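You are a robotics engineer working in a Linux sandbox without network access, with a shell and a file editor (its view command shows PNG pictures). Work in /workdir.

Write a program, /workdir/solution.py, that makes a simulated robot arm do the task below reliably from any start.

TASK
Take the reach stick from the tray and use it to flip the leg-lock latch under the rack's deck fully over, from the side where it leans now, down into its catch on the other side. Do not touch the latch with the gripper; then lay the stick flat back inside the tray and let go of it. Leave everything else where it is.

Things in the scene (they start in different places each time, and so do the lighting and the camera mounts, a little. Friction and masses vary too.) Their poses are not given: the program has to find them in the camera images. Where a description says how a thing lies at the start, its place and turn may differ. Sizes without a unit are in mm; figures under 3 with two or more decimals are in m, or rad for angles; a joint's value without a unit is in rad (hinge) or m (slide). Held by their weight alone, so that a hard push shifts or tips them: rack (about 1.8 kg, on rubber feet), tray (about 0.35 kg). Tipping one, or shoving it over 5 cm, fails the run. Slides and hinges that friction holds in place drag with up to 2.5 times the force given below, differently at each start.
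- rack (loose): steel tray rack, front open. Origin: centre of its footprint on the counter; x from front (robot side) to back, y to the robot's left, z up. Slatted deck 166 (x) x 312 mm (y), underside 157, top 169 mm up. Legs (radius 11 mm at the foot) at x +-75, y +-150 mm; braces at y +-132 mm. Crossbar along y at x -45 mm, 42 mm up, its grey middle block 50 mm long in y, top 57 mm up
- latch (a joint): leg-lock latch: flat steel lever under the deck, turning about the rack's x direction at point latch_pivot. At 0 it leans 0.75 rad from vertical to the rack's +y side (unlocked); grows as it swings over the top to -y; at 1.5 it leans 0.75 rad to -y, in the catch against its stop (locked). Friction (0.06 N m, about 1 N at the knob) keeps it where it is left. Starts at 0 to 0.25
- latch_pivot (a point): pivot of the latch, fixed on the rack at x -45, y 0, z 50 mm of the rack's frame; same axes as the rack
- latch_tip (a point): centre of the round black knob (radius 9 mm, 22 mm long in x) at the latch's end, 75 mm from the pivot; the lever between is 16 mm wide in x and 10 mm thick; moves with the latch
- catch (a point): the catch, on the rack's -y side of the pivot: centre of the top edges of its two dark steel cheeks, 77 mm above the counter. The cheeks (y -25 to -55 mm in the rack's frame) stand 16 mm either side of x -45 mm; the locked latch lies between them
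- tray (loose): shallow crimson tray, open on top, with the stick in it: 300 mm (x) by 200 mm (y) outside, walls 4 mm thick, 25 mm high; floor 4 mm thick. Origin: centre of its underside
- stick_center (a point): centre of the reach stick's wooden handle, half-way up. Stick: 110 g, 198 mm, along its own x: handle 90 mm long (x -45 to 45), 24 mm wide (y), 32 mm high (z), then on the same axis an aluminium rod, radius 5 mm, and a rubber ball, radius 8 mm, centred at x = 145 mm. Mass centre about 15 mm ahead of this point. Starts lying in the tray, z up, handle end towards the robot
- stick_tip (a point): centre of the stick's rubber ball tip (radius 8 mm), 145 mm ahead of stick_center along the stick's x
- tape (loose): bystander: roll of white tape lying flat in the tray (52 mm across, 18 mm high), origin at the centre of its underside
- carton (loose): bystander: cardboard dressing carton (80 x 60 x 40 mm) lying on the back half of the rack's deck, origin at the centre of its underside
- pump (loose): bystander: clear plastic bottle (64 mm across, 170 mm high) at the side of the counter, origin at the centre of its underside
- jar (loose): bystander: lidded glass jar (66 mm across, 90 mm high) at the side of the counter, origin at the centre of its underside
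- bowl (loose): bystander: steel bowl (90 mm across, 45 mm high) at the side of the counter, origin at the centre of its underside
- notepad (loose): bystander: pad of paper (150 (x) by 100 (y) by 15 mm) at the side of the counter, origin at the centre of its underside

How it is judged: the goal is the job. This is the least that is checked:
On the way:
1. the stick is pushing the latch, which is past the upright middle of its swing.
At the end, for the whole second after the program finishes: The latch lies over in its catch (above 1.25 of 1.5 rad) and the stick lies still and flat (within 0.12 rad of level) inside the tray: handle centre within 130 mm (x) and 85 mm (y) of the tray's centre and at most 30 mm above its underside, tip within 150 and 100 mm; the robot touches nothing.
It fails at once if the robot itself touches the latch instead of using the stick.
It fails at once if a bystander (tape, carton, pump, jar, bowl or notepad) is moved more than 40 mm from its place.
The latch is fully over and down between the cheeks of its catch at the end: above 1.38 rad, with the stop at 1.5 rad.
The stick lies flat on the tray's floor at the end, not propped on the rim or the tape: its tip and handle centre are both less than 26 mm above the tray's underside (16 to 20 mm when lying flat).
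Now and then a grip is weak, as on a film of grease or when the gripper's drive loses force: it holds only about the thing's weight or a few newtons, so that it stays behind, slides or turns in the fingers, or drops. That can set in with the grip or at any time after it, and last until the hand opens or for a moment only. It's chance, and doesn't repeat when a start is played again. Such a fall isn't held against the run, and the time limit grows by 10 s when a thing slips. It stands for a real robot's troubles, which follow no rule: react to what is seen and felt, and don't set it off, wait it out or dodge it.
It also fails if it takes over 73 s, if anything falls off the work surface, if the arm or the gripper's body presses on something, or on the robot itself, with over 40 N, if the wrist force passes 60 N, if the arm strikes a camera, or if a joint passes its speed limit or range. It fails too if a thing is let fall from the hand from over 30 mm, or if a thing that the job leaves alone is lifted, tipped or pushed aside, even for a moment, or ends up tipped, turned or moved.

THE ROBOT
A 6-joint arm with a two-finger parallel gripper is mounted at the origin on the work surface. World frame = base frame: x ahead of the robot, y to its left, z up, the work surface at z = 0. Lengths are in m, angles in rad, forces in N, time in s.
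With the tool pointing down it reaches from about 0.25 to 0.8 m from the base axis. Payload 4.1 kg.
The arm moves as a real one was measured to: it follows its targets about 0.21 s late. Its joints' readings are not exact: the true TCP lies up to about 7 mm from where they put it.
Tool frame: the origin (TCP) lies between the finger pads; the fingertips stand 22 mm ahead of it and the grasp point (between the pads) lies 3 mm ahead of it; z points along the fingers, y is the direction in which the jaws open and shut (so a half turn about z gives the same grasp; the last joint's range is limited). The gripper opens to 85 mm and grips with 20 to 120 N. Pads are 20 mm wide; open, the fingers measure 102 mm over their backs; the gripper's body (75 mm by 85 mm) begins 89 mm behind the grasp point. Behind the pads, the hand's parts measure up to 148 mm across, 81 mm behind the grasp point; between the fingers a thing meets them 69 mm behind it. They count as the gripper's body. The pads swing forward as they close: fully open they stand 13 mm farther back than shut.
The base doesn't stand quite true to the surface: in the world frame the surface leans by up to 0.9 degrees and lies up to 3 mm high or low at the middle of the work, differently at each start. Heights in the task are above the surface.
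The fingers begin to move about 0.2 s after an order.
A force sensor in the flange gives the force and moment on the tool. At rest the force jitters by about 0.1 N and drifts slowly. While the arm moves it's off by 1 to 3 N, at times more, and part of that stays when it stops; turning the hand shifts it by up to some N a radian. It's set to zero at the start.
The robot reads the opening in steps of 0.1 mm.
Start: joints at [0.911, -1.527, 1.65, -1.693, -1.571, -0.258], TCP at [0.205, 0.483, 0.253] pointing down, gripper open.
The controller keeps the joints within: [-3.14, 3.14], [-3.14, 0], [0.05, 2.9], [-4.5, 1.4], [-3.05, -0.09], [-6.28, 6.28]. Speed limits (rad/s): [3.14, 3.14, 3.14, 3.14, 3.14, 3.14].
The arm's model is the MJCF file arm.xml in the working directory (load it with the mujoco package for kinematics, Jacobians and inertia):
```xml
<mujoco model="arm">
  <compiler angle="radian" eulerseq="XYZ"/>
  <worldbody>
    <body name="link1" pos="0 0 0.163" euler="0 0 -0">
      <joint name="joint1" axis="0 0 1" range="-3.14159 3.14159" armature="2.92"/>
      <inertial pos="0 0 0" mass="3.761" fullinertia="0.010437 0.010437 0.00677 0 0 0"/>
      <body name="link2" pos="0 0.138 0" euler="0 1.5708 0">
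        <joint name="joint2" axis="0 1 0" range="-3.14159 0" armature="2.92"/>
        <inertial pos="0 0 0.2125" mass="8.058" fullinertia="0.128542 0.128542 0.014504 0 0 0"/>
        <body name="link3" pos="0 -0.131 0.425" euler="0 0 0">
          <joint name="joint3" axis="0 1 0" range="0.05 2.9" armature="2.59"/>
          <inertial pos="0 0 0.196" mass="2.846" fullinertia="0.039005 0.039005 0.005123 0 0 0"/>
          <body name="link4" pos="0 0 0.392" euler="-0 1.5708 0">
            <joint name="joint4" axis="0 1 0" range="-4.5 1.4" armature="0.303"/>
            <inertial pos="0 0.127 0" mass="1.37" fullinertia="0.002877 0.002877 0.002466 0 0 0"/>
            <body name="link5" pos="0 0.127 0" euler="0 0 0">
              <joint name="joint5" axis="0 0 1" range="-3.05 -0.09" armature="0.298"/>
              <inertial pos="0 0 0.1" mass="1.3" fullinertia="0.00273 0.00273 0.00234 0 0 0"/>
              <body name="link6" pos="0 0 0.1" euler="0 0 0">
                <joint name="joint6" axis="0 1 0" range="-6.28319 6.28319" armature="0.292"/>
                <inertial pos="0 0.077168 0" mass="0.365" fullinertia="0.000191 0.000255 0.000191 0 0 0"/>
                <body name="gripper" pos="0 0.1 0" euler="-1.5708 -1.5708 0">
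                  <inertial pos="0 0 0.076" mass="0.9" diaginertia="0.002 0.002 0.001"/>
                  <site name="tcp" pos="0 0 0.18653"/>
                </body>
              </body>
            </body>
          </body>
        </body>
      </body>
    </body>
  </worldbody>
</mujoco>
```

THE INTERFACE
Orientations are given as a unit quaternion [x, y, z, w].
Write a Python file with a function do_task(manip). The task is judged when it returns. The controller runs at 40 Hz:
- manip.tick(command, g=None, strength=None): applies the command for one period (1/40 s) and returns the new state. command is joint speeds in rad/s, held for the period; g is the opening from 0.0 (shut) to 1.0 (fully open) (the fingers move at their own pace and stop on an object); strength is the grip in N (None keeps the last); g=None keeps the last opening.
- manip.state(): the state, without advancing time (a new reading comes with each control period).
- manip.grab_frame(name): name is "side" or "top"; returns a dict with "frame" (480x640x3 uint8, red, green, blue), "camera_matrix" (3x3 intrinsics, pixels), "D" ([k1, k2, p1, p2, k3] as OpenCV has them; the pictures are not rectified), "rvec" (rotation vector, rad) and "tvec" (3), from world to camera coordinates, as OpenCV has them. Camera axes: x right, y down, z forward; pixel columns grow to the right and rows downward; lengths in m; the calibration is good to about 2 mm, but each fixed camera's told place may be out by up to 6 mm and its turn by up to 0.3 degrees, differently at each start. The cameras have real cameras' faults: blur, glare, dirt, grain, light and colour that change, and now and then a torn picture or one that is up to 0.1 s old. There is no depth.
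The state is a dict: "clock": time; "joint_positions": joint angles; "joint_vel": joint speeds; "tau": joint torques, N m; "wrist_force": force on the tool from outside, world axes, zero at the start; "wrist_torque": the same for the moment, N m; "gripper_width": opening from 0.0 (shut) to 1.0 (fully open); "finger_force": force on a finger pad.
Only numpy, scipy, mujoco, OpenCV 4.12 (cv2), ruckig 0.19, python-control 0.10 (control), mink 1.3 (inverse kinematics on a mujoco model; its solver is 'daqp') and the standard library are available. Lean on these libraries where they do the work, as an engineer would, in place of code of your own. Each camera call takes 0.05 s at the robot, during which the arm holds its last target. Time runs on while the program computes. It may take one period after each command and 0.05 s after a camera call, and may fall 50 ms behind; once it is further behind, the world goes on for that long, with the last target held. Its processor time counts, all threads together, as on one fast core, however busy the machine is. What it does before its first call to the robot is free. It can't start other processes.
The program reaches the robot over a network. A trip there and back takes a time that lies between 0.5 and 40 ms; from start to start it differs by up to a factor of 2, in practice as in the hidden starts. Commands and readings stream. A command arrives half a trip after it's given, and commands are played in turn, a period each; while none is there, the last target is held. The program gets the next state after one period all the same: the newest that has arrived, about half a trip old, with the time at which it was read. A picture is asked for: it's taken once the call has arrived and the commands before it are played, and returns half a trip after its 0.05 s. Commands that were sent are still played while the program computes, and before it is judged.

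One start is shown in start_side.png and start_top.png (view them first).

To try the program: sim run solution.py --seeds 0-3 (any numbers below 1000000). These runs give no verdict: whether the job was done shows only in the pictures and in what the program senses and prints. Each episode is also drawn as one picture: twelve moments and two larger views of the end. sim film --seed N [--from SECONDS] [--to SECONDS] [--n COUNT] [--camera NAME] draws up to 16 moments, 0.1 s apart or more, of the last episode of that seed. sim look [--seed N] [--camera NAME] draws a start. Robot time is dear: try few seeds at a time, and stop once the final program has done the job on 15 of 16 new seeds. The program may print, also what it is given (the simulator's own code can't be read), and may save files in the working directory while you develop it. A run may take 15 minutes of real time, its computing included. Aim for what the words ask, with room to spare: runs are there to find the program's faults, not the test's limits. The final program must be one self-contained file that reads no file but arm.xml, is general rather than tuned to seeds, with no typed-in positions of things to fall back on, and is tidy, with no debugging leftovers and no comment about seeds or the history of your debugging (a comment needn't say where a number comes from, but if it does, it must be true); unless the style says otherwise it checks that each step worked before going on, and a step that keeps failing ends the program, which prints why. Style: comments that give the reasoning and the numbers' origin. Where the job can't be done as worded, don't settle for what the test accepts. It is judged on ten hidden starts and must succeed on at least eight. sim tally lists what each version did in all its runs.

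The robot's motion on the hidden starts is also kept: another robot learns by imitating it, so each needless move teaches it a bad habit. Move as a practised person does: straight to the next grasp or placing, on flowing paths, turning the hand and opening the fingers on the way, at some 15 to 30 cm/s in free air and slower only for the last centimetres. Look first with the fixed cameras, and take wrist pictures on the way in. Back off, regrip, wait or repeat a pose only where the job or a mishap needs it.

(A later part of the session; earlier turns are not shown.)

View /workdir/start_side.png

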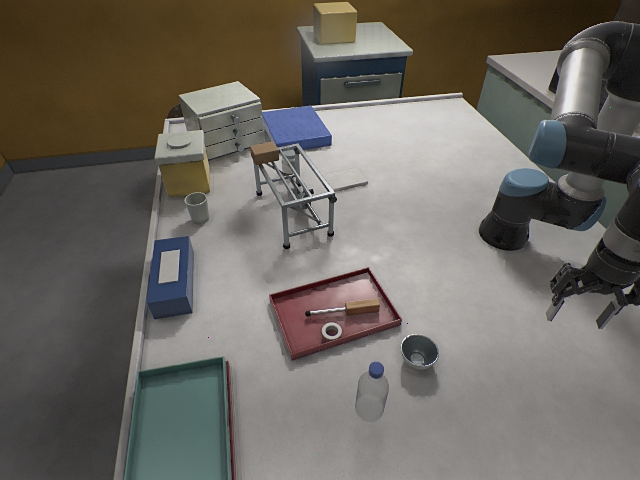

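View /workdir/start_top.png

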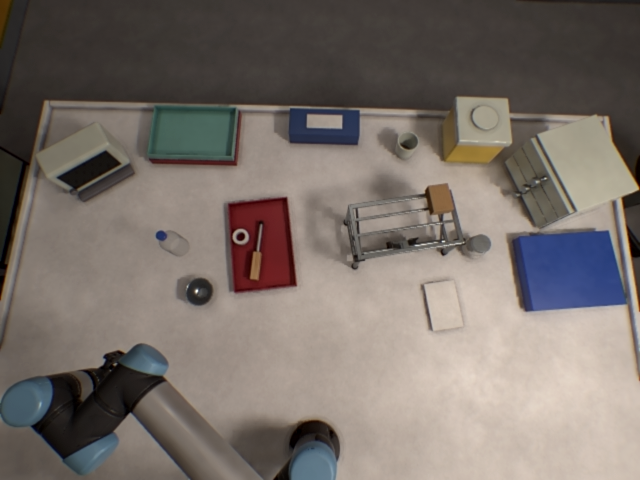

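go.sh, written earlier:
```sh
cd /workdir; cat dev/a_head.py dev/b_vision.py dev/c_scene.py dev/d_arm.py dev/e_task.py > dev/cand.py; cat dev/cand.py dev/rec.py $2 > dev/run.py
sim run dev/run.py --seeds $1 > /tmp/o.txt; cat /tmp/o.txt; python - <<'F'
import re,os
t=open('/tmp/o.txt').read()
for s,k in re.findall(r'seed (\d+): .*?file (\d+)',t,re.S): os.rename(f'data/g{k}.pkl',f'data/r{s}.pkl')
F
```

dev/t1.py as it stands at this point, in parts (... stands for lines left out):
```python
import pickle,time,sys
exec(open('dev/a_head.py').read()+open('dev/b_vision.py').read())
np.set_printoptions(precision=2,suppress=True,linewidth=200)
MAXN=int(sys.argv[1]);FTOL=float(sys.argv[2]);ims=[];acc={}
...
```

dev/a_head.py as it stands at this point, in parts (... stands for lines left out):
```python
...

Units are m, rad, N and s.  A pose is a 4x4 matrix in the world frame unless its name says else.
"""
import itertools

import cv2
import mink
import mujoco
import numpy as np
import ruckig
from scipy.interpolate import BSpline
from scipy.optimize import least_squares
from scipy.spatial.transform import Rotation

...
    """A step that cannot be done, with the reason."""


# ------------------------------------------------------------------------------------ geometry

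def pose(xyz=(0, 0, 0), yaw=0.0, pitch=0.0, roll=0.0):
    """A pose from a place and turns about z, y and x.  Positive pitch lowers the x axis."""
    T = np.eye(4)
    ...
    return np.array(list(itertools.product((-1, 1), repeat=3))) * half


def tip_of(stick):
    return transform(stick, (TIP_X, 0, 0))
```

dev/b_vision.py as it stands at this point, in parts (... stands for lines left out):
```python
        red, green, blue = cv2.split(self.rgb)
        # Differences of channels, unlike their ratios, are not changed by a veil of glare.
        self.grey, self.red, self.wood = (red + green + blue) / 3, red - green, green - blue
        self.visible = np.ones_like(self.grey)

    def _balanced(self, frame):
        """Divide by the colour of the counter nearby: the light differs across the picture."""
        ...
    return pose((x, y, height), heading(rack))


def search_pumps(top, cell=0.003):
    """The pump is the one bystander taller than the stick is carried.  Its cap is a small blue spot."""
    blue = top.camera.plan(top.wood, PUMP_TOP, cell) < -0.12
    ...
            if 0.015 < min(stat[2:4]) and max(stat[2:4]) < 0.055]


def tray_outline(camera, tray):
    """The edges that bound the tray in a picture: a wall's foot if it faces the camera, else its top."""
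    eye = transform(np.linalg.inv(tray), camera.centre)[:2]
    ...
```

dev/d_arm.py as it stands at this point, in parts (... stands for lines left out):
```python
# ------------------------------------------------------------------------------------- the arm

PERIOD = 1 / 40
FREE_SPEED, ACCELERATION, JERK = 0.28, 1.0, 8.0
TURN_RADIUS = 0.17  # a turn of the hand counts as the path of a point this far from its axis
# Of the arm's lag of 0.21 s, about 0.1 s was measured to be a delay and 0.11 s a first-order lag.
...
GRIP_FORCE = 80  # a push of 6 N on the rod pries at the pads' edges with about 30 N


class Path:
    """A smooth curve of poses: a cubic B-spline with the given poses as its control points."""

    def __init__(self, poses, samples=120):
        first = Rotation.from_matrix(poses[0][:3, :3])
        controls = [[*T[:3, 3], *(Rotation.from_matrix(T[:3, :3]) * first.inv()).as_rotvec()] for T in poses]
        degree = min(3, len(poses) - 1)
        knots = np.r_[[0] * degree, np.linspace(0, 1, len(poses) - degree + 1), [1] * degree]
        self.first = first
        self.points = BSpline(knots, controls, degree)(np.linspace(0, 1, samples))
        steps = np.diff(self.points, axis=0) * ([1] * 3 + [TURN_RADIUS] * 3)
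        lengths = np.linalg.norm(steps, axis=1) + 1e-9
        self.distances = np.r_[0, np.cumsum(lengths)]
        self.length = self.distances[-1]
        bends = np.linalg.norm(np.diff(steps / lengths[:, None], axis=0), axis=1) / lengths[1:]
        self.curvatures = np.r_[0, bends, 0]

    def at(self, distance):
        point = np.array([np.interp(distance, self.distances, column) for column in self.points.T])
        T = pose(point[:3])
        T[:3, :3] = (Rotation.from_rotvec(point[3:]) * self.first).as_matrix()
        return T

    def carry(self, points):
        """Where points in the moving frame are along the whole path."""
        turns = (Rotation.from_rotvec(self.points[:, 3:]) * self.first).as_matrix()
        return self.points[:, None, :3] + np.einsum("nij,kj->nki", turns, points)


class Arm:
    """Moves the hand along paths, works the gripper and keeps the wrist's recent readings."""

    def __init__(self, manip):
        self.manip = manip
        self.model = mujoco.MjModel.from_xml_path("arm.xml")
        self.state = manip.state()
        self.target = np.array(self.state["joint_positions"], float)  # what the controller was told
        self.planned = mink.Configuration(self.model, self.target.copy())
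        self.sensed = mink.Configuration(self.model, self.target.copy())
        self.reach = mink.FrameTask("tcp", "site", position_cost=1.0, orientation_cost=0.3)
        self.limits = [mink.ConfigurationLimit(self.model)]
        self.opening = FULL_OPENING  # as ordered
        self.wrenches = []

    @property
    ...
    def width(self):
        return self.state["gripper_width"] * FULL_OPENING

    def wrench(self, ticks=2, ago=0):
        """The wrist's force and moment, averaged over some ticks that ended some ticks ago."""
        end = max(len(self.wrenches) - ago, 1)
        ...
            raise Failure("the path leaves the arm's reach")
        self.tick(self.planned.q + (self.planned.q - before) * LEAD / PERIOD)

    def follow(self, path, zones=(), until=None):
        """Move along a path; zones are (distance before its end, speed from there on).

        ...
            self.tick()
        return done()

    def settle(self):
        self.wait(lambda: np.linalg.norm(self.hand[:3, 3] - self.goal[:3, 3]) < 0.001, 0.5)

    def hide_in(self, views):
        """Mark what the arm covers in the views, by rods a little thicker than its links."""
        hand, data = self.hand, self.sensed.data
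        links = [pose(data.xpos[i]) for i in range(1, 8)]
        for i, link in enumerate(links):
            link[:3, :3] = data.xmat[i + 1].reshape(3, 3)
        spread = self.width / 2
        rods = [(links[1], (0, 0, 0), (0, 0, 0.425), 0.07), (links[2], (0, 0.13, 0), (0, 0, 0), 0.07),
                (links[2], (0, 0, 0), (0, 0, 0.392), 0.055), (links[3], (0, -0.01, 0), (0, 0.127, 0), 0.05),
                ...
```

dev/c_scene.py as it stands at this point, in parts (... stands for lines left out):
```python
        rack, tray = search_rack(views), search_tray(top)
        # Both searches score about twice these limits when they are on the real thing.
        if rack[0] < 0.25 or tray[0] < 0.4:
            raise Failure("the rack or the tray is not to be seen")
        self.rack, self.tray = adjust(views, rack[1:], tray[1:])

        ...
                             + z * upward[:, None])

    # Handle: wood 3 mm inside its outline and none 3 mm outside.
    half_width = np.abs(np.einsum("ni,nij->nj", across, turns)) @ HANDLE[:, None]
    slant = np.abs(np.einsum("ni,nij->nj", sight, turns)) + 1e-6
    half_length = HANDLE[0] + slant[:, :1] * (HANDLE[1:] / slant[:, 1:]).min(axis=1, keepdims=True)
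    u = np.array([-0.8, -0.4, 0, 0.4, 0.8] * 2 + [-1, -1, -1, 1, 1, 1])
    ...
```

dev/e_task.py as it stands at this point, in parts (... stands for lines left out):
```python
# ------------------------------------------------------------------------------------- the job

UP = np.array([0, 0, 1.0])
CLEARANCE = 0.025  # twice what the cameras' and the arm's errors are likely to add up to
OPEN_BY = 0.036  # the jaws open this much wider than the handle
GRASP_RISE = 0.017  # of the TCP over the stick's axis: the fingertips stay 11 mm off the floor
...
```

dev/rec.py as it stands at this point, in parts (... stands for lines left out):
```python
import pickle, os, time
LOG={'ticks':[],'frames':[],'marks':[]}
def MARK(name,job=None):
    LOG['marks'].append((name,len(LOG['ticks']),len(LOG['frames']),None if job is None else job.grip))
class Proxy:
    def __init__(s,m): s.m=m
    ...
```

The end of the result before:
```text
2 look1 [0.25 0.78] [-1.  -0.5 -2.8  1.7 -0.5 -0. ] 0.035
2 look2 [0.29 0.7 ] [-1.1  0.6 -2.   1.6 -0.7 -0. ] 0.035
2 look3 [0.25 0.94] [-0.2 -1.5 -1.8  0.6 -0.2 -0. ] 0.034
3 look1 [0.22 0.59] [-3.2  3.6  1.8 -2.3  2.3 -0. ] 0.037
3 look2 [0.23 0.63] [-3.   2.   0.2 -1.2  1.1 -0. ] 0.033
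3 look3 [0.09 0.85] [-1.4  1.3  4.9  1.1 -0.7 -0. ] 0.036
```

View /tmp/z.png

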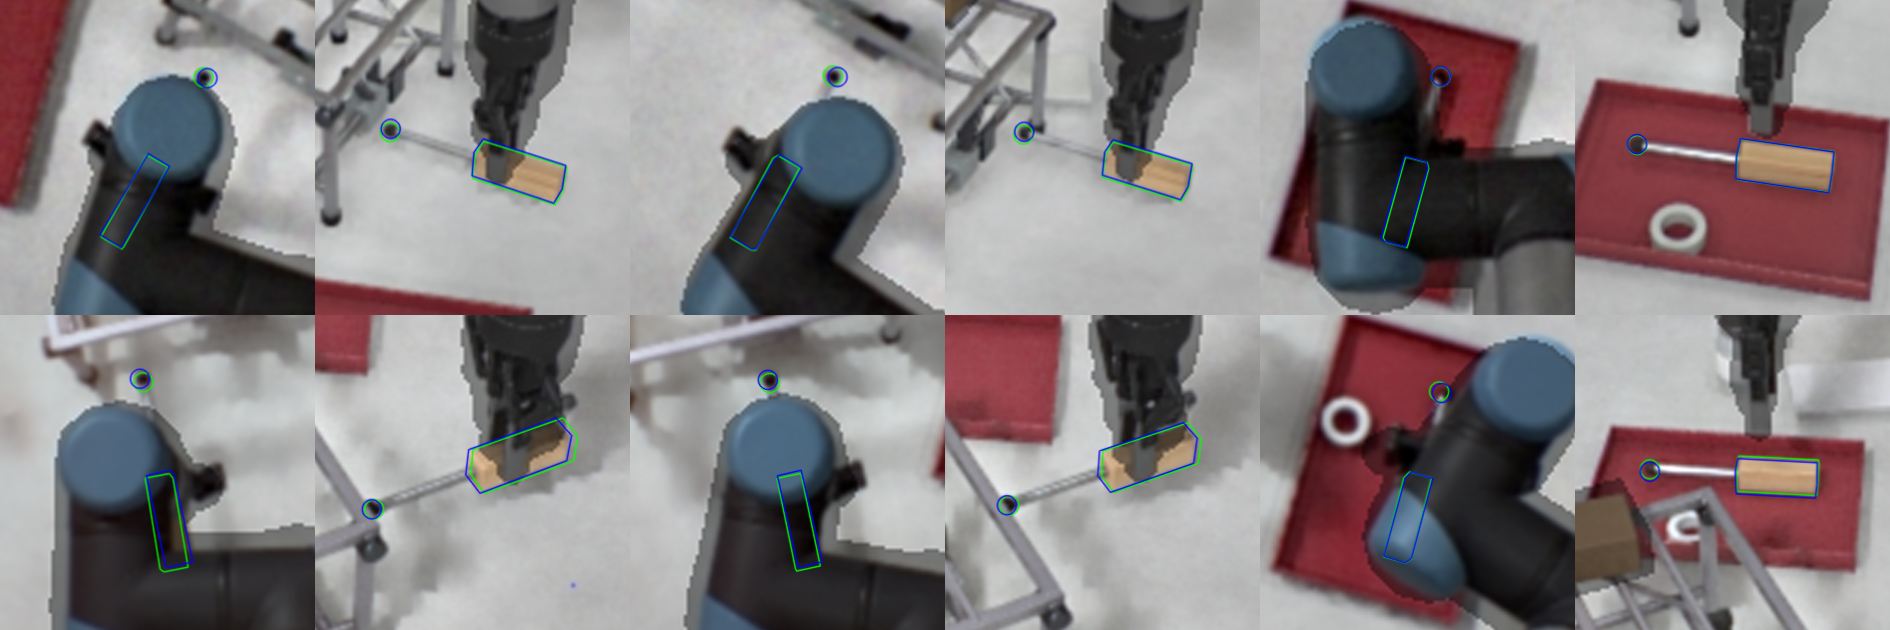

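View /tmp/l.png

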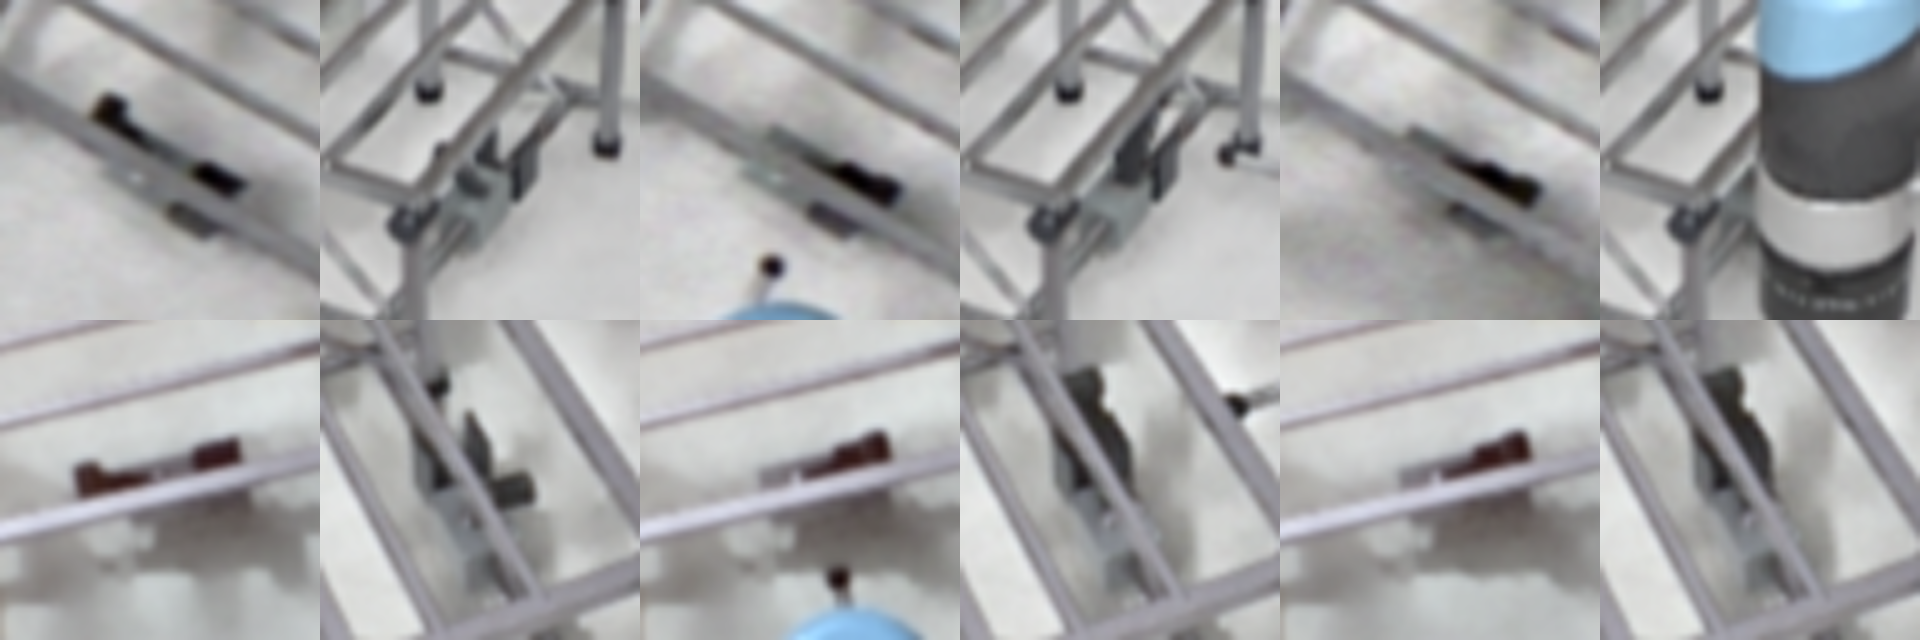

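```bash
cd /workdir; python - <<'E'
h=open('dev/a_head.py').read().replace('import ruckig\n','').replace('from scipy.optimize','from scipy.ndimage import uniform_filter1d\nfrom scipy.optimize')
h=h.replace('''

# ------------------------------------------------------------------------------------ geometry''','''

class StickLost(Exception):
    """The stick is not in the hand when it should be."""


# ------------------------------------------------------------------------------------ geometry''')
h=h.replace('''def tip_of(stick):
    return transform(stick, (TIP_X, 0, 0))
''','''def tip_of(stick):
    return transform(stick, (TIP_X, 0, 0))


def on_its_side(stick):
    """Whether the handle's wide face, rather than its narrow one, is uppermost."""
    return abs(stick[2, 1]) > abs(stick[2, 2])
''')
open('dev/a_head.py','w').write(h)

s=open('dev/b_vision.py').read()
s=s.replace('''        self.visible = np.ones_like(self.grey)
''','''        # Wood is about 0.2 greener than blue, 0.12 in the shade; the counter and the tray are not.
        self.wooden = np.clip((self.wood - 0.06) / 0.05, -1, 1)
        self.visible = np.ones_like(self.grey)
''')
a=s.index('def search_pumps');b=s.index('def tray_outline')
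s=s[:a]+'''def search_pump(top, cell=0.003):
    """The pump, by its cap: the bluest spot of a cap's size.  None if there is no such spot."""
    blue = -top.camera.plan(top.wood, PUMP_TOP, cell)
    count, labels, stats, centres = cv2.connectedComponentsWithStats(np.uint8(blue > 0.12))
    spots = [i for i in range(1, count) if 0.015 < min(stats[i, 2:4]) * cell and max(stats[i, 2:4]) * cell < 0.055]
    if not spots:
        return None
    return on_counter(*(WORK_AREA[0] + cell * centres[max(spots, key=lambda i: blue[labels == i].mean())]), 0)


'''+s[b:]
open('dev/b_vision.py','w').write(s)

s=open('dev/d_arm.py').read()
s=s.replace('FREE_SPEED, ACCELERATION, JERK = 0.28, 1.0, 8.0','FREE_SPEED, ACCELERATION = 0.28, 1.0')
a=s.index('class Path');b=s.index('    def carry')
s=s[:a]+'''class Path:
    """A smooth curve of poses: a cubic B-spline with the given poses as its control points."""

    def __init__(self, poses):
        self.first = Rotation.from_matrix(poses[0][:3, :3])
        controls = [[*T[:3, 3], *(Rotation.from_matrix(T[:3, :3]) * self.first.inv()).as_rotvec()]
                    for T in poses]
        degree = min(3, len(poses) - 1)
        knots = np.r_[[0] * degree, np.linspace(0, 1, len(poses) - degree + 1), [1] * degree]
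        self.spline = BSpline(knots, controls, degree)
        self.nodes = np.linspace(0, 1, 600)
        self.steps = np.diff(self.spline(self.nodes), axis=0) * ([1] * 3 + [TURN_RADIUS] * 3)
        self.distances = np.r_[0, np.cumsum(np.linalg.norm(self.steps, axis=1) + 1e-12)]
        self.length = self.distances[-1]

    def at(self, distances):
        """The poses at these distances along the path."""
        points = self.spline(np.interp(distances, self.distances, self.nodes))
        poses = np.tile(np.eye(4), (len(points), 1, 1))
        poses[:, :3, :3] = (Rotation.from_rotvec(points[:, 3:]) * self.first).as_matrix()
        poses[:, :3, 3] = points[:, :3]
        return poses

    def schedule(self, zones):
        """The distance to have covered at each tick; zones are (distance before the end, speed)."""
        lengths = np.diff(self.distances)
        bends = np.linalg.norm(np.diff(self.steps / lengths[:, None], axis=0), axis=1) / lengths[1:]
        squares = np.r_[0, np.minimum(FREE_SPEED ** 2, ACCELERATION / (bends + 1e-6)), 0]
        for before_end, speed in zones:
            slow = self.distances >= self.length - before_end
            squares[slow] = np.minimum(squares[slow], speed ** 2)
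        # The square of the speed may change by 2 a per unit of distance, forwards and backwards.
        ramp = 2 * ACCELERATION * self.distances
        squares = np.minimum.accumulate(squares - ramp) + ramp
        squares = np.minimum.accumulate((squares + ramp)[::-1])[::-1] - ramp
        speeds = np.sqrt(np.maximum(squares, 1e-12))
        times = np.r_[0, np.cumsum(2 * lengths / (speeds[1:] + speeds[:-1]))]
        ticks = np.arange(-2, times[-1] / PERIOD + 4)
        # A running mean over 7 ticks limits the jerk.
        return uniform_filter1d(np.interp(ticks * PERIOD, times, self.distances), 7, mode="nearest")


'''+s[s.index('class Arm'):]
a=s.index('    def follow');b=s.index('    def halt')
s=s[:a]+'''    def follow(self, path, zones, until):
        """Move along a path.  If until(distance left) says yes, halt there and return True."""
        distances = path.schedule(zones)
        distances = np.r_[distances, [path.length] * DELAY_TICKS]
        for i, T in enumerate(path.at(distances)):
            self.steer(T)
            if until(path.length - distances[max(i - DELAY_TICKS, 0)]):
                self.halt()
                return True
        return False

'''+s[b:]
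a=s.index('    def settle');b=s.index('    def hide_in')
s=s[:a]+s[b:]
s=s.replace('''    def wrench(self''','''    @property
    def firm(self):
        return self.state["finger_force"] > GRIP_FORCE / 2

    def wrench(self''')
s=s.replace('''        links = [pose(data.xpos[i]) for i in range(1, 8)]
        for i, link in enumerate(links):
            link[:3, :3] = data.xmat[i + 1].reshape(3, 3)
''','''        upper, fore, wrist1, wrist2 = (
            self.sensed.get_transform_frame_to_world(f"link{i}", "body").as_matrix() for i in range(2, 6))
''').replace('hand, data = self.hand, self.sensed.data','hand = self.hand').replace('links[1]','upper').replace('links[2]','fore').replace('links[3]','wrist1').replace('links[4]','wrist2')
s=s.replace('self.wrenches = []','self.wrenches = [np.zeros(6)]')
open('dev/d_arm.py','w').write(s)
E
cat > dev/c_scene.py <<'E'

class Scene:
    """Where the things that stay put are, from the first look (top view, side view)."""

    def __init__(self, views):
        top = views[0]
        rack, tray = search_rack(views), search_tray(top)
        # On the real thing both searches score about twice these limits.
        if rack[0] < 0.25 or tray[0] < 0.4:
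            raise Failure("the rack or the tray is not to be seen")
        self.first_views = views
        self.rack, self.tray = adjust(views, rack[1:], tray[1:])
        self.tape, self.carton = search_tape(top, self.tray), search_carton(top, self.rack)

        # What hand and stick must keep clear of, as boxes (pose, half sizes), the rack first.
        # The jar, the bowl and the notepad need none: the stick travels above or well inside them.
        self.obstacles = [(self.rack, (*RACK_HALF, DECK_TOP)), (self.carton, CARTON + (0.006, 0.006, 0)),
                          (self.tape, (TAPE_RADIUS, TAPE_RADIUS, TAPE_TOP))]
        x, y = TRAY_HALF - 0.002
        for side in (-1, 1):
            self.obstacles += [(self.tray @ pose((side * x, 0, 0)), (0.002, y, TRAY_RIM)),
                               (self.tray @ pose((0, side * y, 0)), (x, 0.002, TRAY_RIM))]
        pump = search_pump(top)
        if pump is not None:
            self.obstacles.append((pump, (PUMP_RADIUS, PUMP_RADIUS, PUMP_TOP)))

    def hide_in(self, views):
        """Mark what the deck covers, and the carton, which has the colour of the stick's handle."""
        for view in views:
            view.hide(transform(self.carton, box_corners(CARTON + (0.008, 0.008, 0.003))))
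            for a, b, half_width in DECK_BARS:
                view.hide_rod(*transform(self.rack, (a, b)), half_width + 0.001)

    def gaps(self, poses, spheres):
        """The gap between each obstacle (rows) and a body of spheres at each pose (columns)."""
        poses = np.asarray(poses)
        centres = poses[:, None, :3, 3] + np.einsum("nij,kj->nki", poses[:, :3, :3], spheres[:, :3])
        gaps = []
        for T, half in self.obstacles:
            beyond = np.abs(transform(np.linalg.inv(T), centres)) - half
            distance = np.linalg.norm(np.maximum(beyond, 0), axis=2) + np.minimum(beyond.max(axis=2), 0)
            gaps.append((distance - spheres[:, 3]).min(axis=1))
        return np.array(gaps)

    def latch_angle(self, views):
        """The latch's angle, to about 0.15 rad, from where its dark shape has newly appeared.

        Returns None if it has appeared nowhere, or if the views do not show the catch.
        """
        angles = np.arange(0, 1.75, 0.05)
        lever = pose((0, 0, LEVER_LENGTH / 2)), (0.008, LEVER_HALF_THICKNESS, LEVER_LENGTH / 2)
        knob = pose((0, 0, LEVER_LENGTH)), (0.011, 0.8 * KNOB_RADIUS, 0.8 * KNOB_RADIUS)
        evidence = np.zeros(len(angles))
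        for before, now in zip(self.first_views, views):
            # A patch of 40 pixels, drawn four times as fine.
            centre = now.camera.project(transform(self.rack, PIVOT + (0, 0, 0.04)))
            was, seen, visible = (
                cv2.resize(cv2.getRectSubPix(image, (40, 40), tuple(centre)), None, fx=4, fy=4)
                for image in (before.grey, now.grey, now.visible))
            shapes = np.zeros((len(angles), *was.shape), np.uint8)
            for shape, angle in zip(shapes, angles):
                latch = self.rack @ pose(PIVOT, roll=angle - LATCH_LEAN)
                for T, half in (lever, knob):
                    uv = (now.camera.project(transform(latch @ T, box_corners(half))) - centre) * 4 + 79.5
                    cv2.fillConvexPoly(shape, cv2.convexHull(np.int32(uv + 0.5)), 1)
            dark = np.percentile(seen[shapes.any(axis=0)], 3) + 0.08
            gain = ((seen - was) ** 2 - np.maximum(seen - dark, 0) ** 2) * visible
            evidence += np.tensordot(shapes, gain) / 16
        self.dbg = evidence
        return angles[evidence.argmax()] if evidence.max() > 0.5 else None


# ----------------------------------------------------------------------------------- the stick

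def stick_scores(view, places, turns):
    """How well each of many poses of the stick explains a view, and how much of it would show.

    Both run from 0 to 1, and a score can be no higher than the share that shows.
    """
    camera, axis = view.camera, turns[:, :, 0]
    sight = unit(camera.centre - places)
    across = unit(np.cross(axis, sight))  # across the stick in the picture
    directions = np.stack([axis, across, np.cross(sight, across)], axis=1)

    def at(image, x, y, z=0.0):
        offsets = np.stack(np.broadcast_arrays(x, y, z), axis=-1)
        return camera.sample(image, places[:, None] + offsets @ directions)

    # Handle: wood 3 mm inside its outline and none 3 mm outside.
    half_width = np.abs(np.einsum("ni,nij->nj", across, turns)) @ HANDLE[:, None]
    slant = np.abs(np.einsum("ni,nij->nj", sight, turns)) + 1e-6
    half_length = HANDLE[0] + slant[:, :1] * (HANDLE[1:] / slant[:, 1:]).min(axis=1, keepdims=True)
    u = np.array([-0.8, -0.4, 0, 0.4, 0.8] * 2 + [-1, -1, -1, 1, 1, 1])
    v = np.array([-1] * 5 + [1] * 5 + [-0.5, 0, 0.5] * 2)
    inner, outer = ((u * (half_length + d * (np.abs(u) == 1)), v * (half_width + d * (np.abs(v) == 1)))
                    for d in (-0.003, 0.003))
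    handle = (at(view.wooden, *inner) - at(view.wooden, *outer)) / 2
    handle_shows = at(view.visible, *inner) * at(view.visible, *outer)

    # Rod: its colour differs from what lies on either side.
    x = np.linspace(0.06, 0.128, 8)
    middle, left, right = (at(view.rgb, x, y) for y in (0, 0.01, -0.01))
    rod = np.tanh(np.minimum(*(np.linalg.norm(middle - side, axis=2) for side in (left, right))) / 0.3)

    # Ball: darker than what is around it, judged in red, in which the tray is bright too.
    angles = np.linspace(0, 2 * np.pi, 8, endpoint=False)
    core, ring = (at(view.rgb, TIP_X, r * np.cos(angles), r * np.sin(angles))[..., 0] for r in (0.004, 0.012))
    darkness = 1 - core.mean(axis=1) / (np.sort(ring, axis=1)[:, 2] + 0.02)
    ball = np.clip(darkness / 0.6, 0, 1)[:, None]

    parts = [(0.5, handle, handle_shows), (0.25, rod, at(view.visible, x, 0)),
             (0.25, ball, at(view.visible, [TIP_X], 0))]
    return (sum(weight * (score * shows).mean(axis=1) for weight, score, shows in parts),
            sum(weight * shows.mean(axis=1) for weight, _, shows in parts))


class Sighting(NamedTuple):
    """A pose of the stick with its score and the share of it that shows, summed over the views."""
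    pose: np.ndarray
    score: float
    shows: float

    @property
    def convincing(self):
        """True poses score about 0.75 of what shows, false ones half of that."""
        return self.score > max(0.5 * self.shows, 0.2)


def varied(guess, changes):
    """Places and turns of a pose changed by rows of (shift, rotation vector) in its own frame."""
    return transform(guess, changes[:, :3]), guess[:3, :3] @ Rotation.from_rotvec(changes[:, 3:]).as_matrix()


def best_of(views, guess, changes, costs=0.0):
    """The variation of a guess that explains the views best."""
    places, turns = varied(guess, changes)
    scores, shows = np.sum([stick_scores(view, places, turns) for view in views], axis=0)
    i = (scores - costs).argmax()
    T = pose(places[i])
    T[:3, :3] = turns[i]
    return Sighting(T, scores[i], shows[i])


def fit_stick(views, guess, spread, rounds=7, count=300):
    """Improve a pose by the cross-entropy method; spread is how far each of its changes may go."""
    random = np.random.default_rng(0)
    mean, covariance = np.zeros(6), np.eye(6)
    for _ in range(rounds):
        trials = random.multivariate_normal(mean, covariance, count)
        places, turns = varied(guess, trials * spread)
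        scores = sum(stick_scores(view, places, turns)[0] for view in views)
        # The small cost keeps the pose near the guess where the pictures leave a choice.
        best = trials[np.argsort(0.004 * (trials ** 2).sum(axis=1) - scores)[:count // 10]]
        mean, covariance = best.mean(axis=0), 0.8 * np.cov(best.T) + 0.2 * covariance
    return best_of(views, guess, mean[None] * spread)


def fit_flat(views, guess):
    """Improve the pose of a stick that lies level."""
    spread = (0.006, 0, 0.006, 0, 0.05, 0) if on_its_side(guess) else (0.006, 0.006, 0, 0, 0, 0.05)
    return fit_stick(views, guess, spread)


def search_stick(views, area, flat):
    """Look for the stick all over an area.  Unless flat, it may lean or lie on its side."""
    top, height, cell = views[0], TRAY_FLOOR + HANDLE[2], 0.004
    wood = top.camera.plan(np.clip(top.wood, -0.05, 0.15) * top.visible, height, cell, area)
    spots = cv2.GaussianBlur(wood, (0, 0), 2) - cv2.GaussianBlur(wood, (0, 0), 6)  # of a handle's width
    changes = np.array([(slide * np.cos(yaw), slide * np.sin(yaw), 0, 0, 0, yaw)
                        for yaw in np.radians(np.arange(0, 360, 3)) for slide in np.linspace(-0.03, 0.03, 7)])
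    guesses = []
    for _ in range(2 if flat else 8):
        _, _, _, index = cv2.minMaxLoc(spots)
        cv2.circle(spots, index, round(HANDLE[0] / cell), -1, -1)
        guesses.append(best_of([top], pose((*(area[0] + np.array(index) * cell), height)), changes))
    guesses.sort(key=lambda guess: -guess.score)
    if flat:
        return fit_flat(views, guesses[0].pose)

    # The top view leaves open how high each end lies along its line of sight, and may not show
    # which end has the rod.  The side view settles both.
    fits = []
    for guess, turn in itertools.product(guesses[:2], (0, np.pi)):
        T = guess.pose @ pose(yaw=turn)
        sight = transform(np.linalg.inv(T), top.camera.centre)
        changes = np.array([(*(rise * sight / sight[2]), 0, pitch, -pitch * sight[1] / sight[2])
                            for rise in np.arange(-0.008, 0.05, 0.004) for pitch in np.arange(-0.6, 0.61, 0.04)])
        T = best_of(views, T, changes).pose
        for roll in (0, np.pi / 2):
            fits.append(fit_stick(views, T @ pose(roll=roll), (0.006, 0.005, 0.005, 0, 0.07, 0.07)))
    return max(fits, key=lambda fit: fit.score)
E
sed -i 's/^import itertools/import itertools\nfrom typing import NamedTuple/' dev/a_head.py
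cat > dev/e_task.py <<'E'

# ------------------------------------------------------------------------------------- the job

UP = np.array([0, 0, 1.0])
TRIES = 4  # a clean try takes about 15 s, so four fit into the 73 s
CLEARANCE = 0.025  # on free paths; the cameras' and the arm's errors may add up to about half of it
BUMP_FORCE = 15.0  # a change of the wrist force within 0.4 s; the sensor's own is up to about 5 N

OPEN_BY = 0.036  # the jaws open this much wider than the handle
GRASP_RISE = 0.017  # of the TCP over the stick's axis: the fingertips stay 11 mm off the floor

# The push, in the rack's frame.  A level sweep takes the latch all the way over if the rod clears
# the cheeks (77 + 5 mm) and meets the locked knob on its flank (up to about 112 mm).
ROD_HEIGHT = 0.097
ENTRY_Y = 0.088  # the unlocked knob reaches out to 60 mm, the brace in to about 127 mm
INSIDE, OUTSIDE = 0.037, -0.070  # the ball beyond the latch's plane; the deck's edge is at -38 mm
# Friction takes at most 0.15 N m / 47 mm = 3.2 N with the lever upright and less near the catch.
# The rack's 18 N of weight on rubber feet hold well over these.
STOP_FORCE, JAM_FORCE = 4.2, 7.0
STOP_Y = ((ROD_RADIUS + LEVER_HALF_THICKNESS) / np.cos(LATCH_LEAN)
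          - (ROD_HEIGHT - PIVOT[2]) * np.tan(LATCH_LEAN))  # of the rod against the locked lever


class Job:
    """The steps of the task, each with its check."""

    def __init__(self, manip):
        self.manip, self.arm = manip, Arm(manip)
        self.cameras = {}
        self.scene = Scene(self.take_views(3))
        self.scene.hide_in(self.scene.first_views)
        self.grip = None  # the stick's pose in the tool frame while it is held
        self.roll = 0.0  # of the stick in the hand: a quarter turn if it was taken on its side
        self.last_rest = None  # where the stick was last known to lie
        self.locked = False

    def run(self):
        sighting = search_stick(self.scene.first_views, around(self.scene.tray, 0.17), flat=True)
        stick = sighting.pose if sighting.convincing else self.search_around()
        for _ in range(TRIES):
            try:
                self.pick_up(stick)
                self.locked = self.locked or self.work_latch()
                self.lay_down()
            except StickLost as reason:
                print(f"{reason}; looking for it")
                self.open_hand()
            stick = self.find_stick()
            if self.locked and self.lies_in_tray(stick):
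                print("Done: the latch is in its catch and the stick lies in the tray.")
                return
        raise Failure(f"after {TRIES} tries the " + ("stick is not flat in the tray" if self.locked else "latch is not locked"))

    # Looking

    def take_views(self, frames):
        views = []
        for name in ("top", "side"):
            shots = [self.manip.grab_frame(name) for _ in range(frames)]
            if name not in self.cameras:
                self.cameras[name] = Camera(shots[0])
            views.append(View(self.cameras[name], [shot["frame"] for shot in shots]))
        return views

    def look(self, frames=1):
        MARK('look', self)
        views = self.take_views(frames)
        self.scene.hide_in(views)
        self.arm.hide_in(views)
        return views

    def see_in_hand(self, views):
        """Fit the held stick.  Flat pads let it slide and turn only in their own plane."""
        hand = self.arm.hand
        stick = hand @ self.grip @ pose(roll=-self.roll)
        pads = transform(np.linalg.inv(stick), hand[:3, 3]) * (1, 0, 0)
        changes = np.array([(*(pads - transform(pose(pitch=pitch), pads - (x, 0, z))), 0, pitch, 0)
                            for pitch in np.arange(-15, 16) * 0.07 for x in np.arange(-5, 6) * 0.009
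                            for z in (-0.012, 0, 0.012)])
        costs = 0.1 * np.abs(changes[:, 4]) + 2 * np.linalg.norm(changes[:, :3], axis=1)
        guess = best_of(views, stick, changes, costs).pose
        level = fit_stick(views, guess, (0.006, 0.004, 0.006, 0, 0.06, 0.025))
        return level._replace(pose=level.pose @ pose(roll=self.roll))

    def has_slipped(self, views):
        """Whether the stick has moved in the fingers; if so, the grip is brought up to date."""
        def moved(sighting):
            change = np.linalg.inv(self.arm.hand @ self.grip) @ sighting.pose
            print('inhand', round(sighting.score, 2), round(sighting.shows, 2), (change[:3, 3] * 1e3).round(1), (1e3 * (tip_of(change) - (TIP_X, 0, 0))).round(1))
            shift = max(np.linalg.norm(change[:3, 3]), np.linalg.norm(tip_of(change) - (TIP_X, 0, 0)))
            return sighting.convincing and shift > 0.015  # more than calibration errors explain

        if not moved(self.see_in_hand(views)):
            return False
        sighting = self.see_in_hand(self.look(3))  # one picture may have been torn or stale
        if not moved(sighting):
            return False
        print("The stick has slipped in the fingers")
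        self.grip = np.linalg.inv(self.arm.hand) @ sighting.pose
        return True

    def find_stick(self):
        """The stick's pose: checked where it last lay, or else searched for."""
        for frames in (1, 3):
            sighting = fit_flat(self.look(frames), self.last_rest)
            change = np.linalg.inv(self.last_rest) @ sighting.pose
            print('lying', round(sighting.score, 2), round(sighting.shows, 2), (change[:3, 3] * 1e3).round(1), (1e3 * (tip_of(change) - (TIP_X, 0, 0))).round(1))
            if sighting.convincing and np.linalg.norm(tip_of(change) - (TIP_X, 0, 0)) < 0.015:
                return sighting.pose
        self.clear_the_view()
        return self.search_around()

    def clear_the_view(self):
        """Draw the hand up, in and to the right: the forearm is on its right, a camera on its left."""
        here = self.arm.goal
        x, y, z = here[:3, 3]
        bearing, radius = np.arctan2(y, x) - 0.35, max(np.hypot(x, y) - 0.1, 0.33)
        aside = pose((radius * np.cos(bearing), radius * np.sin(bearing), 0.24), heading(here), roll=np.pi)
        if self.move(self.route([here, shifted(here, max(0.12 - z, 0.02) * UP)], [aside])):
            raise Failure("the hand struck something while clearing the cameras' view")

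    def search_around(self):
        for _ in range(3):
            sighting = search_stick(self.look(3), WORK_AREA, flat=False)
            print('search', round(sighting.score, 2), round(sighting.shows, 2), sighting.pose[:3, 3].round(3), Rotation.from_matrix(sighting.pose[:3, :3]).as_euler('ZYX').round(2))
            if sighting.convincing:
                return sighting.pose
        raise Failure("the stick is not to be seen")

    def lies_in_tray(self, stick):
        """Both ends inside the walls, and as low as on the floor: the rim or the tape adds 15 mm."""
        ends = transform(np.linalg.inv(self.scene.tray) @ stick, [(-HANDLE[0], 0, 0), (TIP_X, 0, 0)])
        return (np.abs(ends[:, :2]) < TRAY_HALF - 0.008).all() and (ends[:, 2] < 0.026).all()

    # Moving

    def body(self):
        """The hand and what it holds, as spheres in the tool frame."""
        if self.grip is None:
            return hand_spheres(self.arm.opening)
        return np.vstack([hand_spheres(self.arm.width), stick_spheres(self.grip)])

    def route(self, leave, arrive):
        """Join two runs of control poses by the least bowed path that keeps clear of everything."""
        body, line = self.body(), Path([leave[-1], arrive[0]])
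        waypoints = line.at(line.length * np.array([0.5, 0.25, 0.75]))
        bows = sorted(itertools.product((0, 0.04, 0.08, 0.13, 0.2), (0, 0.06, 0.12, 0.2)),
                      key=lambda bow: bow[0] + 1.5 * bow[1])
        best, best_slack = None, -np.inf
        for (out, up), waypoint in itertools.product(bows, waypoints):
            path = Path([*leave, shifted(waypoint, up * UP - out * self.scene.rack[:3, 0]), *arrive])
            gaps = self.scene.gaps(path.at(np.linspace(0, path.length, 70)), body)
            # A path that begins or ends close to a thing need only come no closer than that.
            wanted = np.minimum(CLEARANCE, np.minimum(gaps[:, 0], gaps[:, -1]) - 0.004)
            slack = (gaps.min(axis=1) - wanted).min()
            if slack > best_slack:
                best, best_slack = path, slack
            if slack >= 0:
                break
        print('route', out, up, round(best_slack, 3), round(best.length, 3))
        if best_slack < -CLEARANCE:
            raise Failure("there is no clear path")
        return best

    def move(self, path, zones=(), until=lambda left: False):
        """Follow a path; True if a bump or until(distance left) cut it short."""
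        def interrupted(left):
            if self.grip is not None and self.arm.width < 0.003:
                raise StickLost("The stick has left the fingers")
            change = self.arm.wrench() - self.arm.wrench(4, ago=14)
            return until(left) or np.linalg.norm(change[:3]) > BUMP_FORCE and len(self.arm.wrenches) - start > 16

        start = len(self.arm.wrenches)
        return self.arm.follow(path, zones, interrupted)

    def touch_below(self, within, force):
        """A test for an upward force, against the sensor's reading a distance before the end."""
        zero = self.arm.wrench(4)

        def touched(left):
            nonlocal zero
            if left > within:
                zero = self.arm.wrench(4)
            return (self.arm.wrench() - zero)[2] > force
        return touched

    def holding(self, level_stick):
        """The hand's pose that puts the stick at a pose, with whichever face up that it has now."""
        return level_stick @ pose(roll=self.roll) @ np.linalg.inv(self.grip)

    # Taking and leaving the stick

    def choose_grasp(self, stick):
        """The hand's pose and opening for a stick.

        The first choice is square to it at its mass centre, where its weight cannot turn it.
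        The others are for a stick that has fallen close to something.
        """
        level = stick @ pose(roll=-self.roll)
        thickness = 2 * HANDLE[2 if self.roll else 1]
        turn = 0 if level[:3, 0] @ self.arm.goal[:3, 0] > 0 else np.pi
        choices = []
        for rise, open_by, tilt, x in itertools.product(
                (GRASP_RISE, GRASP_RISE + 0.007), (OPEN_BY, 0.02), (0, -0.4), (MASS_CENTRE_X, 0, 0.03, -0.015, -0.03)):
            grasp = level @ pose((x, 0, rise), 0, tilt) @ pose(yaw=turn, roll=np.pi)
            gap = self.scene.gaps([grasp], hand_spheres(thickness + open_by)).min()
            choices.append((min(gap, 0.006), grasp, thickness + open_by))
        gap, grasp, opening = max(choices, key=lambda choice: choice[0])
        if gap < -0.006:
            raise Failure("the stick lies where the fingers cannot get at it")
        return grasp, opening

    def pick_up(self, stick):
        MARK('pick')
        arm = self.arm
        self.last_rest, self.roll = stick, np.pi / 2 if on_its_side(stick) else 0.0
        grasp, arm.opening = self.choose_grasp(stick)
        here, back = arm.goal, -grasp[:3, 2]
        if np.linalg.norm(here[:2, 3] - grasp[:2, 3]) < 0.04 and here[2, 3] > grasp[2, 3] + 0.04:
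            path = Path([here, shifted(grasp, 0.04 * back), shifted(grasp, 0.02 * back), grasp])
        else:
            path = self.route([here], [shifted(grasp, 0.15 * back), shifted(grasp, 0.06 * back), grasp])
        if self.move(path, [(0.02, 0.06)], self.touch_below(0.05, 6.0)):
            # Close to the end it is the floor that the fingertips have met, and the grasp is good.
            if np.linalg.norm(arm.hand[:3, 3] - grasp[:3, 3]) > 0.008:
                self.rise()
                raise StickLost("The fingers met something on their way to the stick")
            grasp = shifted(arm.goal, 0.005 * back)
            self.move(Path([arm.goal, grasp]))
        MARK('close')
        arm.opening = 0.0
        if not arm.wait(lambda: arm.firm and arm.width < 0.036, 1.0) or arm.width < 0.012:
            self.open_hand()
            self.rise()
            raise StickLost("The fingers have no firm hold of the stick")
        # The pads centre the stick between them.
        level = stick @ pose(roll=-self.roll)
        level = shifted(level, level[:3, 1] * (level[:3, 1] @ (grasp[:3, 3] - level[:3, 3])))
        self.grip = np.linalg.inv(grasp) @ level @ pose(roll=self.roll)

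    def way_out(self):
        """Control poses that lift the stick off where it lies, backing out first if under the rack."""
        here = self.arm.goal
        stick = here @ self.grip
        if self.scene.gaps([here], stick_spheres(self.grip))[0, 0] > 0:
            return [here] + [shifted(here, (z - stick[2, 3]) * UP) for z in (0.05, ROD_HEIGHT) if z > stick[2, 3] + 0.01]
        back = -unit(stick[:3, 0] * (1, 1, 0))
        outs = [shifted(here, 0.015 * UP + distance * back) for distance in np.arange(0.02, 0.2, 0.01)]
        clear = self.scene.gaps(outs, stick_spheres(self.grip))[0] > CLEARANCE
        out = outs[clear.argmax() if clear.any() else -1]
        return [here, shifted(here, 0.012 * UP + 0.005 * back), out, shifted(out, 0.04 * UP + 0.01 * back)]

    def open_hand(self):
        self.grip = None
        self.arm.opening = 2 * HANDLE[2 if self.roll else 1] + OPEN_BY
        if not self.arm.wait(lambda: self.arm.width > self.arm.opening - 0.02, 1.5):
            raise Failure("the fingers do not open")

    def rise(self, height=0.09):
        here = self.arm.goal
        self.move(Path([here, shifted(here, -height * here[:3, 2])]))

    def place_in_tray(self):
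        """The stick's resting pose: lengthwise in the tray, midway between the tape and the far wall."""
        tape_y = transform(np.linalg.inv(self.scene.tray), self.scene.tape[:3, 3])[1]
        y = (tape_y - np.copysign(TAPE_RADIUS + TRAY_HALF[1], tape_y)) / 2
        return self.scene.tray @ pose(((HANDLE[0] - TIP_X - BALL_RADIUS) / 2, y, TRAY_FLOOR + HANDLE[1 if self.roll else 2]))

    def lay_down(self):
        MARK('lay')
        place = self.place_in_tray()
        for _ in range(3):
            rest = self.holding(place)
            # A stick that has turned far in the fingers is levelled only as far as the hand can lean.
            axis = np.cross(rest[:3, 2], -UP)
            excess = np.arccos(np.clip(-rest[2, 2], -1, 1)) - 0.8
            if excess > 0:
                rest[:3, :3] = Rotation.from_rotvec(excess * unit(axis)).as_matrix() @ rest[:3, :3]
                spheres = stick_spheres(rest @ self.grip)
                rest[2, 3] += TRAY_FLOOR - (spheres[:, 2] - spheres[:, 3]).min()
            # The path ends 6 mm below the floor's expected height: the wrist says when it is met.
            path = self.route(self.way_out(), [shifted(rest, z * UP) for z in (0.085, 0.035, -0.006)])
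            touched = self.move(path, [(0.024, 0.04), (0.009, 0.015)], self.touch_below(0.026, 3.0))
            print('touch', touched, round(self.arm.hand[2, 3] - rest[2, 3], 4))
            if np.linalg.norm(self.arm.hand[:3, 3] - rest[:3, 3]) < 0.022:
                MARK('open')
                self.last_rest = place @ pose(roll=self.roll)
                self.open_hand()
                self.rise()
                return
            print("The stick met something on its way to the tray")
            self.rise(0.04)
            self.has_slipped(self.look())
        raise Failure("the stick cannot be brought down onto the tray's floor")

    # The latch

    def at_rack(self, depth, y, skew):
        """The hand's pose with the stick's line crossing the latch's plane at y, its ball depth beyond."""
        return self.holding(self.scene.rack @ pose((PIVOT[0], y, ROD_HEIGHT), skew) @ pose((depth - TIP_X, 0, 0)))

    def choose_skew(self):
        """Go in square to the rack, or aslant if the pump stands in the way."""
        def room(skew):
            poses = [self.at_rack(depth, ENTRY_Y, skew) for depth in (OUTSIDE, 0, INSIDE)]
            return min(self.scene.gaps(poses, self.body())[1:].min(), CLEARANCE)
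        return max((0.0, 0.2, 0.35), key=room)

    def work_latch(self):
        """Carry the stick to the rack, push the latch over and draw back; True if it is locked."""
        MARK('carry')
        arm, skew = self.arm, self.choose_skew()
        bumped = self.move(self.route(self.way_out(), [self.at_rack(OUTSIDE, ENTRY_Y, skew)]))
        if self.has_slipped(self.look()) or bumped or not arm.firm:
            print("The grip is not fit for the push; taking the stick afresh")
            return False

        # The moment about the hand's axis measures the push far more steadily than the force does.
        MARK('push')
        zero, hand = arm.wrench(4), self.at_rack(INSIDE, 0, skew)
        lever = np.linalg.norm((transform(self.scene.rack, (PIVOT[0], 0, 0)) - hand[:3, 3])[:2])
        overrun, creep = 0.028, 0.04  # the stop is crept up on from 12 mm before where it should be

        def push():
            return (arm.wrench() - zero)[3:] @ -hand[:3, 2] / lever

        sweep = [(-0.01, ENTRY_Y), (INSIDE, ENTRY_Y), (INSIDE, 0.05), (INSIDE, 0.01), (INSIDE, STOP_Y - overrun)]
        self.move(Path([arm.goal] + [self.at_rack(depth, y, skew) for depth, y in sweep]),
                  [(ENTRY_Y - STOP_Y + overrun - 0.015, 0.12), (creep, 0.025)],
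                  lambda left: not arm.firm or push() > (STOP_FORCE if left < creep + 0.005 else JAM_FORCE))
        stick = np.linalg.inv(self.scene.rack) @ arm.hand @ self.grip
        y = stick[1, 3] + (PIVOT[0] - stick[0, 3]) * np.tan(skew)
        stopped = push() > STOP_FORCE and y < STOP_Y + 0.02
        print('stop', stopped, round(y - STOP_Y, 4), round(push(), 1), 'skew', skew)

        # Ease off the lever sideways first, so that the ball does not drag on it.
        MARK('out')
        y = min(y + 0.02, ENTRY_Y)
        depth = (transform(stick, (TIP_X, 0, 0))[0] - PIVOT[0]) / np.cos(skew)
        if self.move(Path([arm.goal] + [self.at_rack(d, y, skew) for d in np.linspace(depth, OUTSIDE, 3)])):
            raise Failure("the stick is caught in the rack")
        views = self.look()
        self.has_slipped(views)
        angle = self.scene.latch_angle(views)
        print('latch', angle, self.scene.dbg.max().round(1))
        if stopped and not (angle and angle > 1.2):
            angle = self.scene.latch_angle(self.look(3))
        locked = stopped and angle is not None and angle > 1.2
        if not locked:
            print("The latch was not both felt at its stop and seen in its catch")
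        return locked


def do_task(manip):
    try:
        Job(manip).run()
    except Failure as reason:
        print(f"Giving up: {reason}.")
E
sed -i 's/None if job is None else job.grip/None if job is None else job.grip/' dev/rec.py; bash dev/go.sh 0,1,7,11
```

```text
seed 0: ran (14.17 s, 0.55 s of it while the program computed)
  peaks (forces smoothed over 0.04 s; joint_speed as a share of its limit): {'wrist_N': 13.45, 'joint_speed': 0.18}
  printed:
    route 0 0 0.004 0.572
    route 0 0 0.004 0.289
    inhand 0.92 1.3 [ 1.4 -3.7  3.6] [ 1.4 -4.  -0.5]
    stop True -0.0015 5.9 skew 0.0
    inhand 0.98 1.23 [ 0.6 -3.7  2.8] [ 0.6 -2.9  2.3]
    latch 1.5 7.7
    route 0 0 0.004 0.384
    touch True 0.0002
    lying 1.02 1.3 [-0.2 -5.4  0. ] [-0.2 -3.6  0. ]
    Done: the latch is in its catch and the stick lies in the tray.
    file 207519
seed 1: ran (15.3 s, 0.54 s of it while the program computed)
  peaks (forces smoothed over 0.04 s; joint_speed as a share of its limit): {'wrist_N': 17.34, 'joint_speed': 0.21}
  printed:
    route 0 0 0.008 0.798
    route 0.04 0 0.004 0.393
    inhand 0.82 1.07 [3.7 3.9 3.5] [ 3.5  4.8 -4.5]
    stop True -0.0059 6.0 skew 0.0
    inhand 0.79 1.03 [ 4.1  0.4 -8.8] [ 4.   4.9 -3.6]
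    latch 1.4500000000000002 10.9
    route 0.04 0 0.004 0.328
    touch True 0.0004
    lying 0.74 0.84 [-1.8  0.8  0. ] [-1.8  3.6  0. ]
    Done: the latch is in its catch and the stick lies in the tray.
    file 453181
seed 7: ran (6.53 s, 0.42 s of it while the program computed)
  peaks (forces smoothed over 0.04 s; joint_speed as a share of its limit): {'wrist_N': 7.62, 'joint_speed': 0.21}
  printed:
    route 0 0 0.001 0.899
    route 0.2 0.2 -0.031 0.67
    Giving up: there is no clear path.
    file 328867
seed 11: ran (15.32 s, 0.55 s of it while the program computed)
  peaks (forces smoothed over 0.04 s; joint_speed as a share of its limit): {'wrist_N': 13.99, 'joint_speed': 0.3}
  printed:
    route 0 0 0.004 0.684
    route 0.08 0 0.004 0.385
    inhand 0.74 1.39 [ 1.9 -1.3 -0.3] [ 1.9 -1.9 -1.5]
    stop True 0.0009 5.7 skew 0.0
    inhand 1.0 1.44 [2.2 0.7 1.3] [2.1 0.5 2.5]
    latch 1.6500000000000001 3.9
    route 0.2 0 0.004 0.54
    touch True 0.0007
    lying 0.77 1.21 [ 3.2 -6.6  0. ] [ 3.2 -6.   0. ]
    Done: the latch is in its catch and the stick lies in the tray.
    file 60844
seed 0 drawn, picture: /workdir/pics/film_21_0.png
seed 1 drawn, picture: /workdir/pics/film_21_1.png
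seed 7 drawn, picture: /workdir/pics/film_21_7.png
seed 11 drawn, picture: /workdir/pics/film_21_11.png
4 run
```

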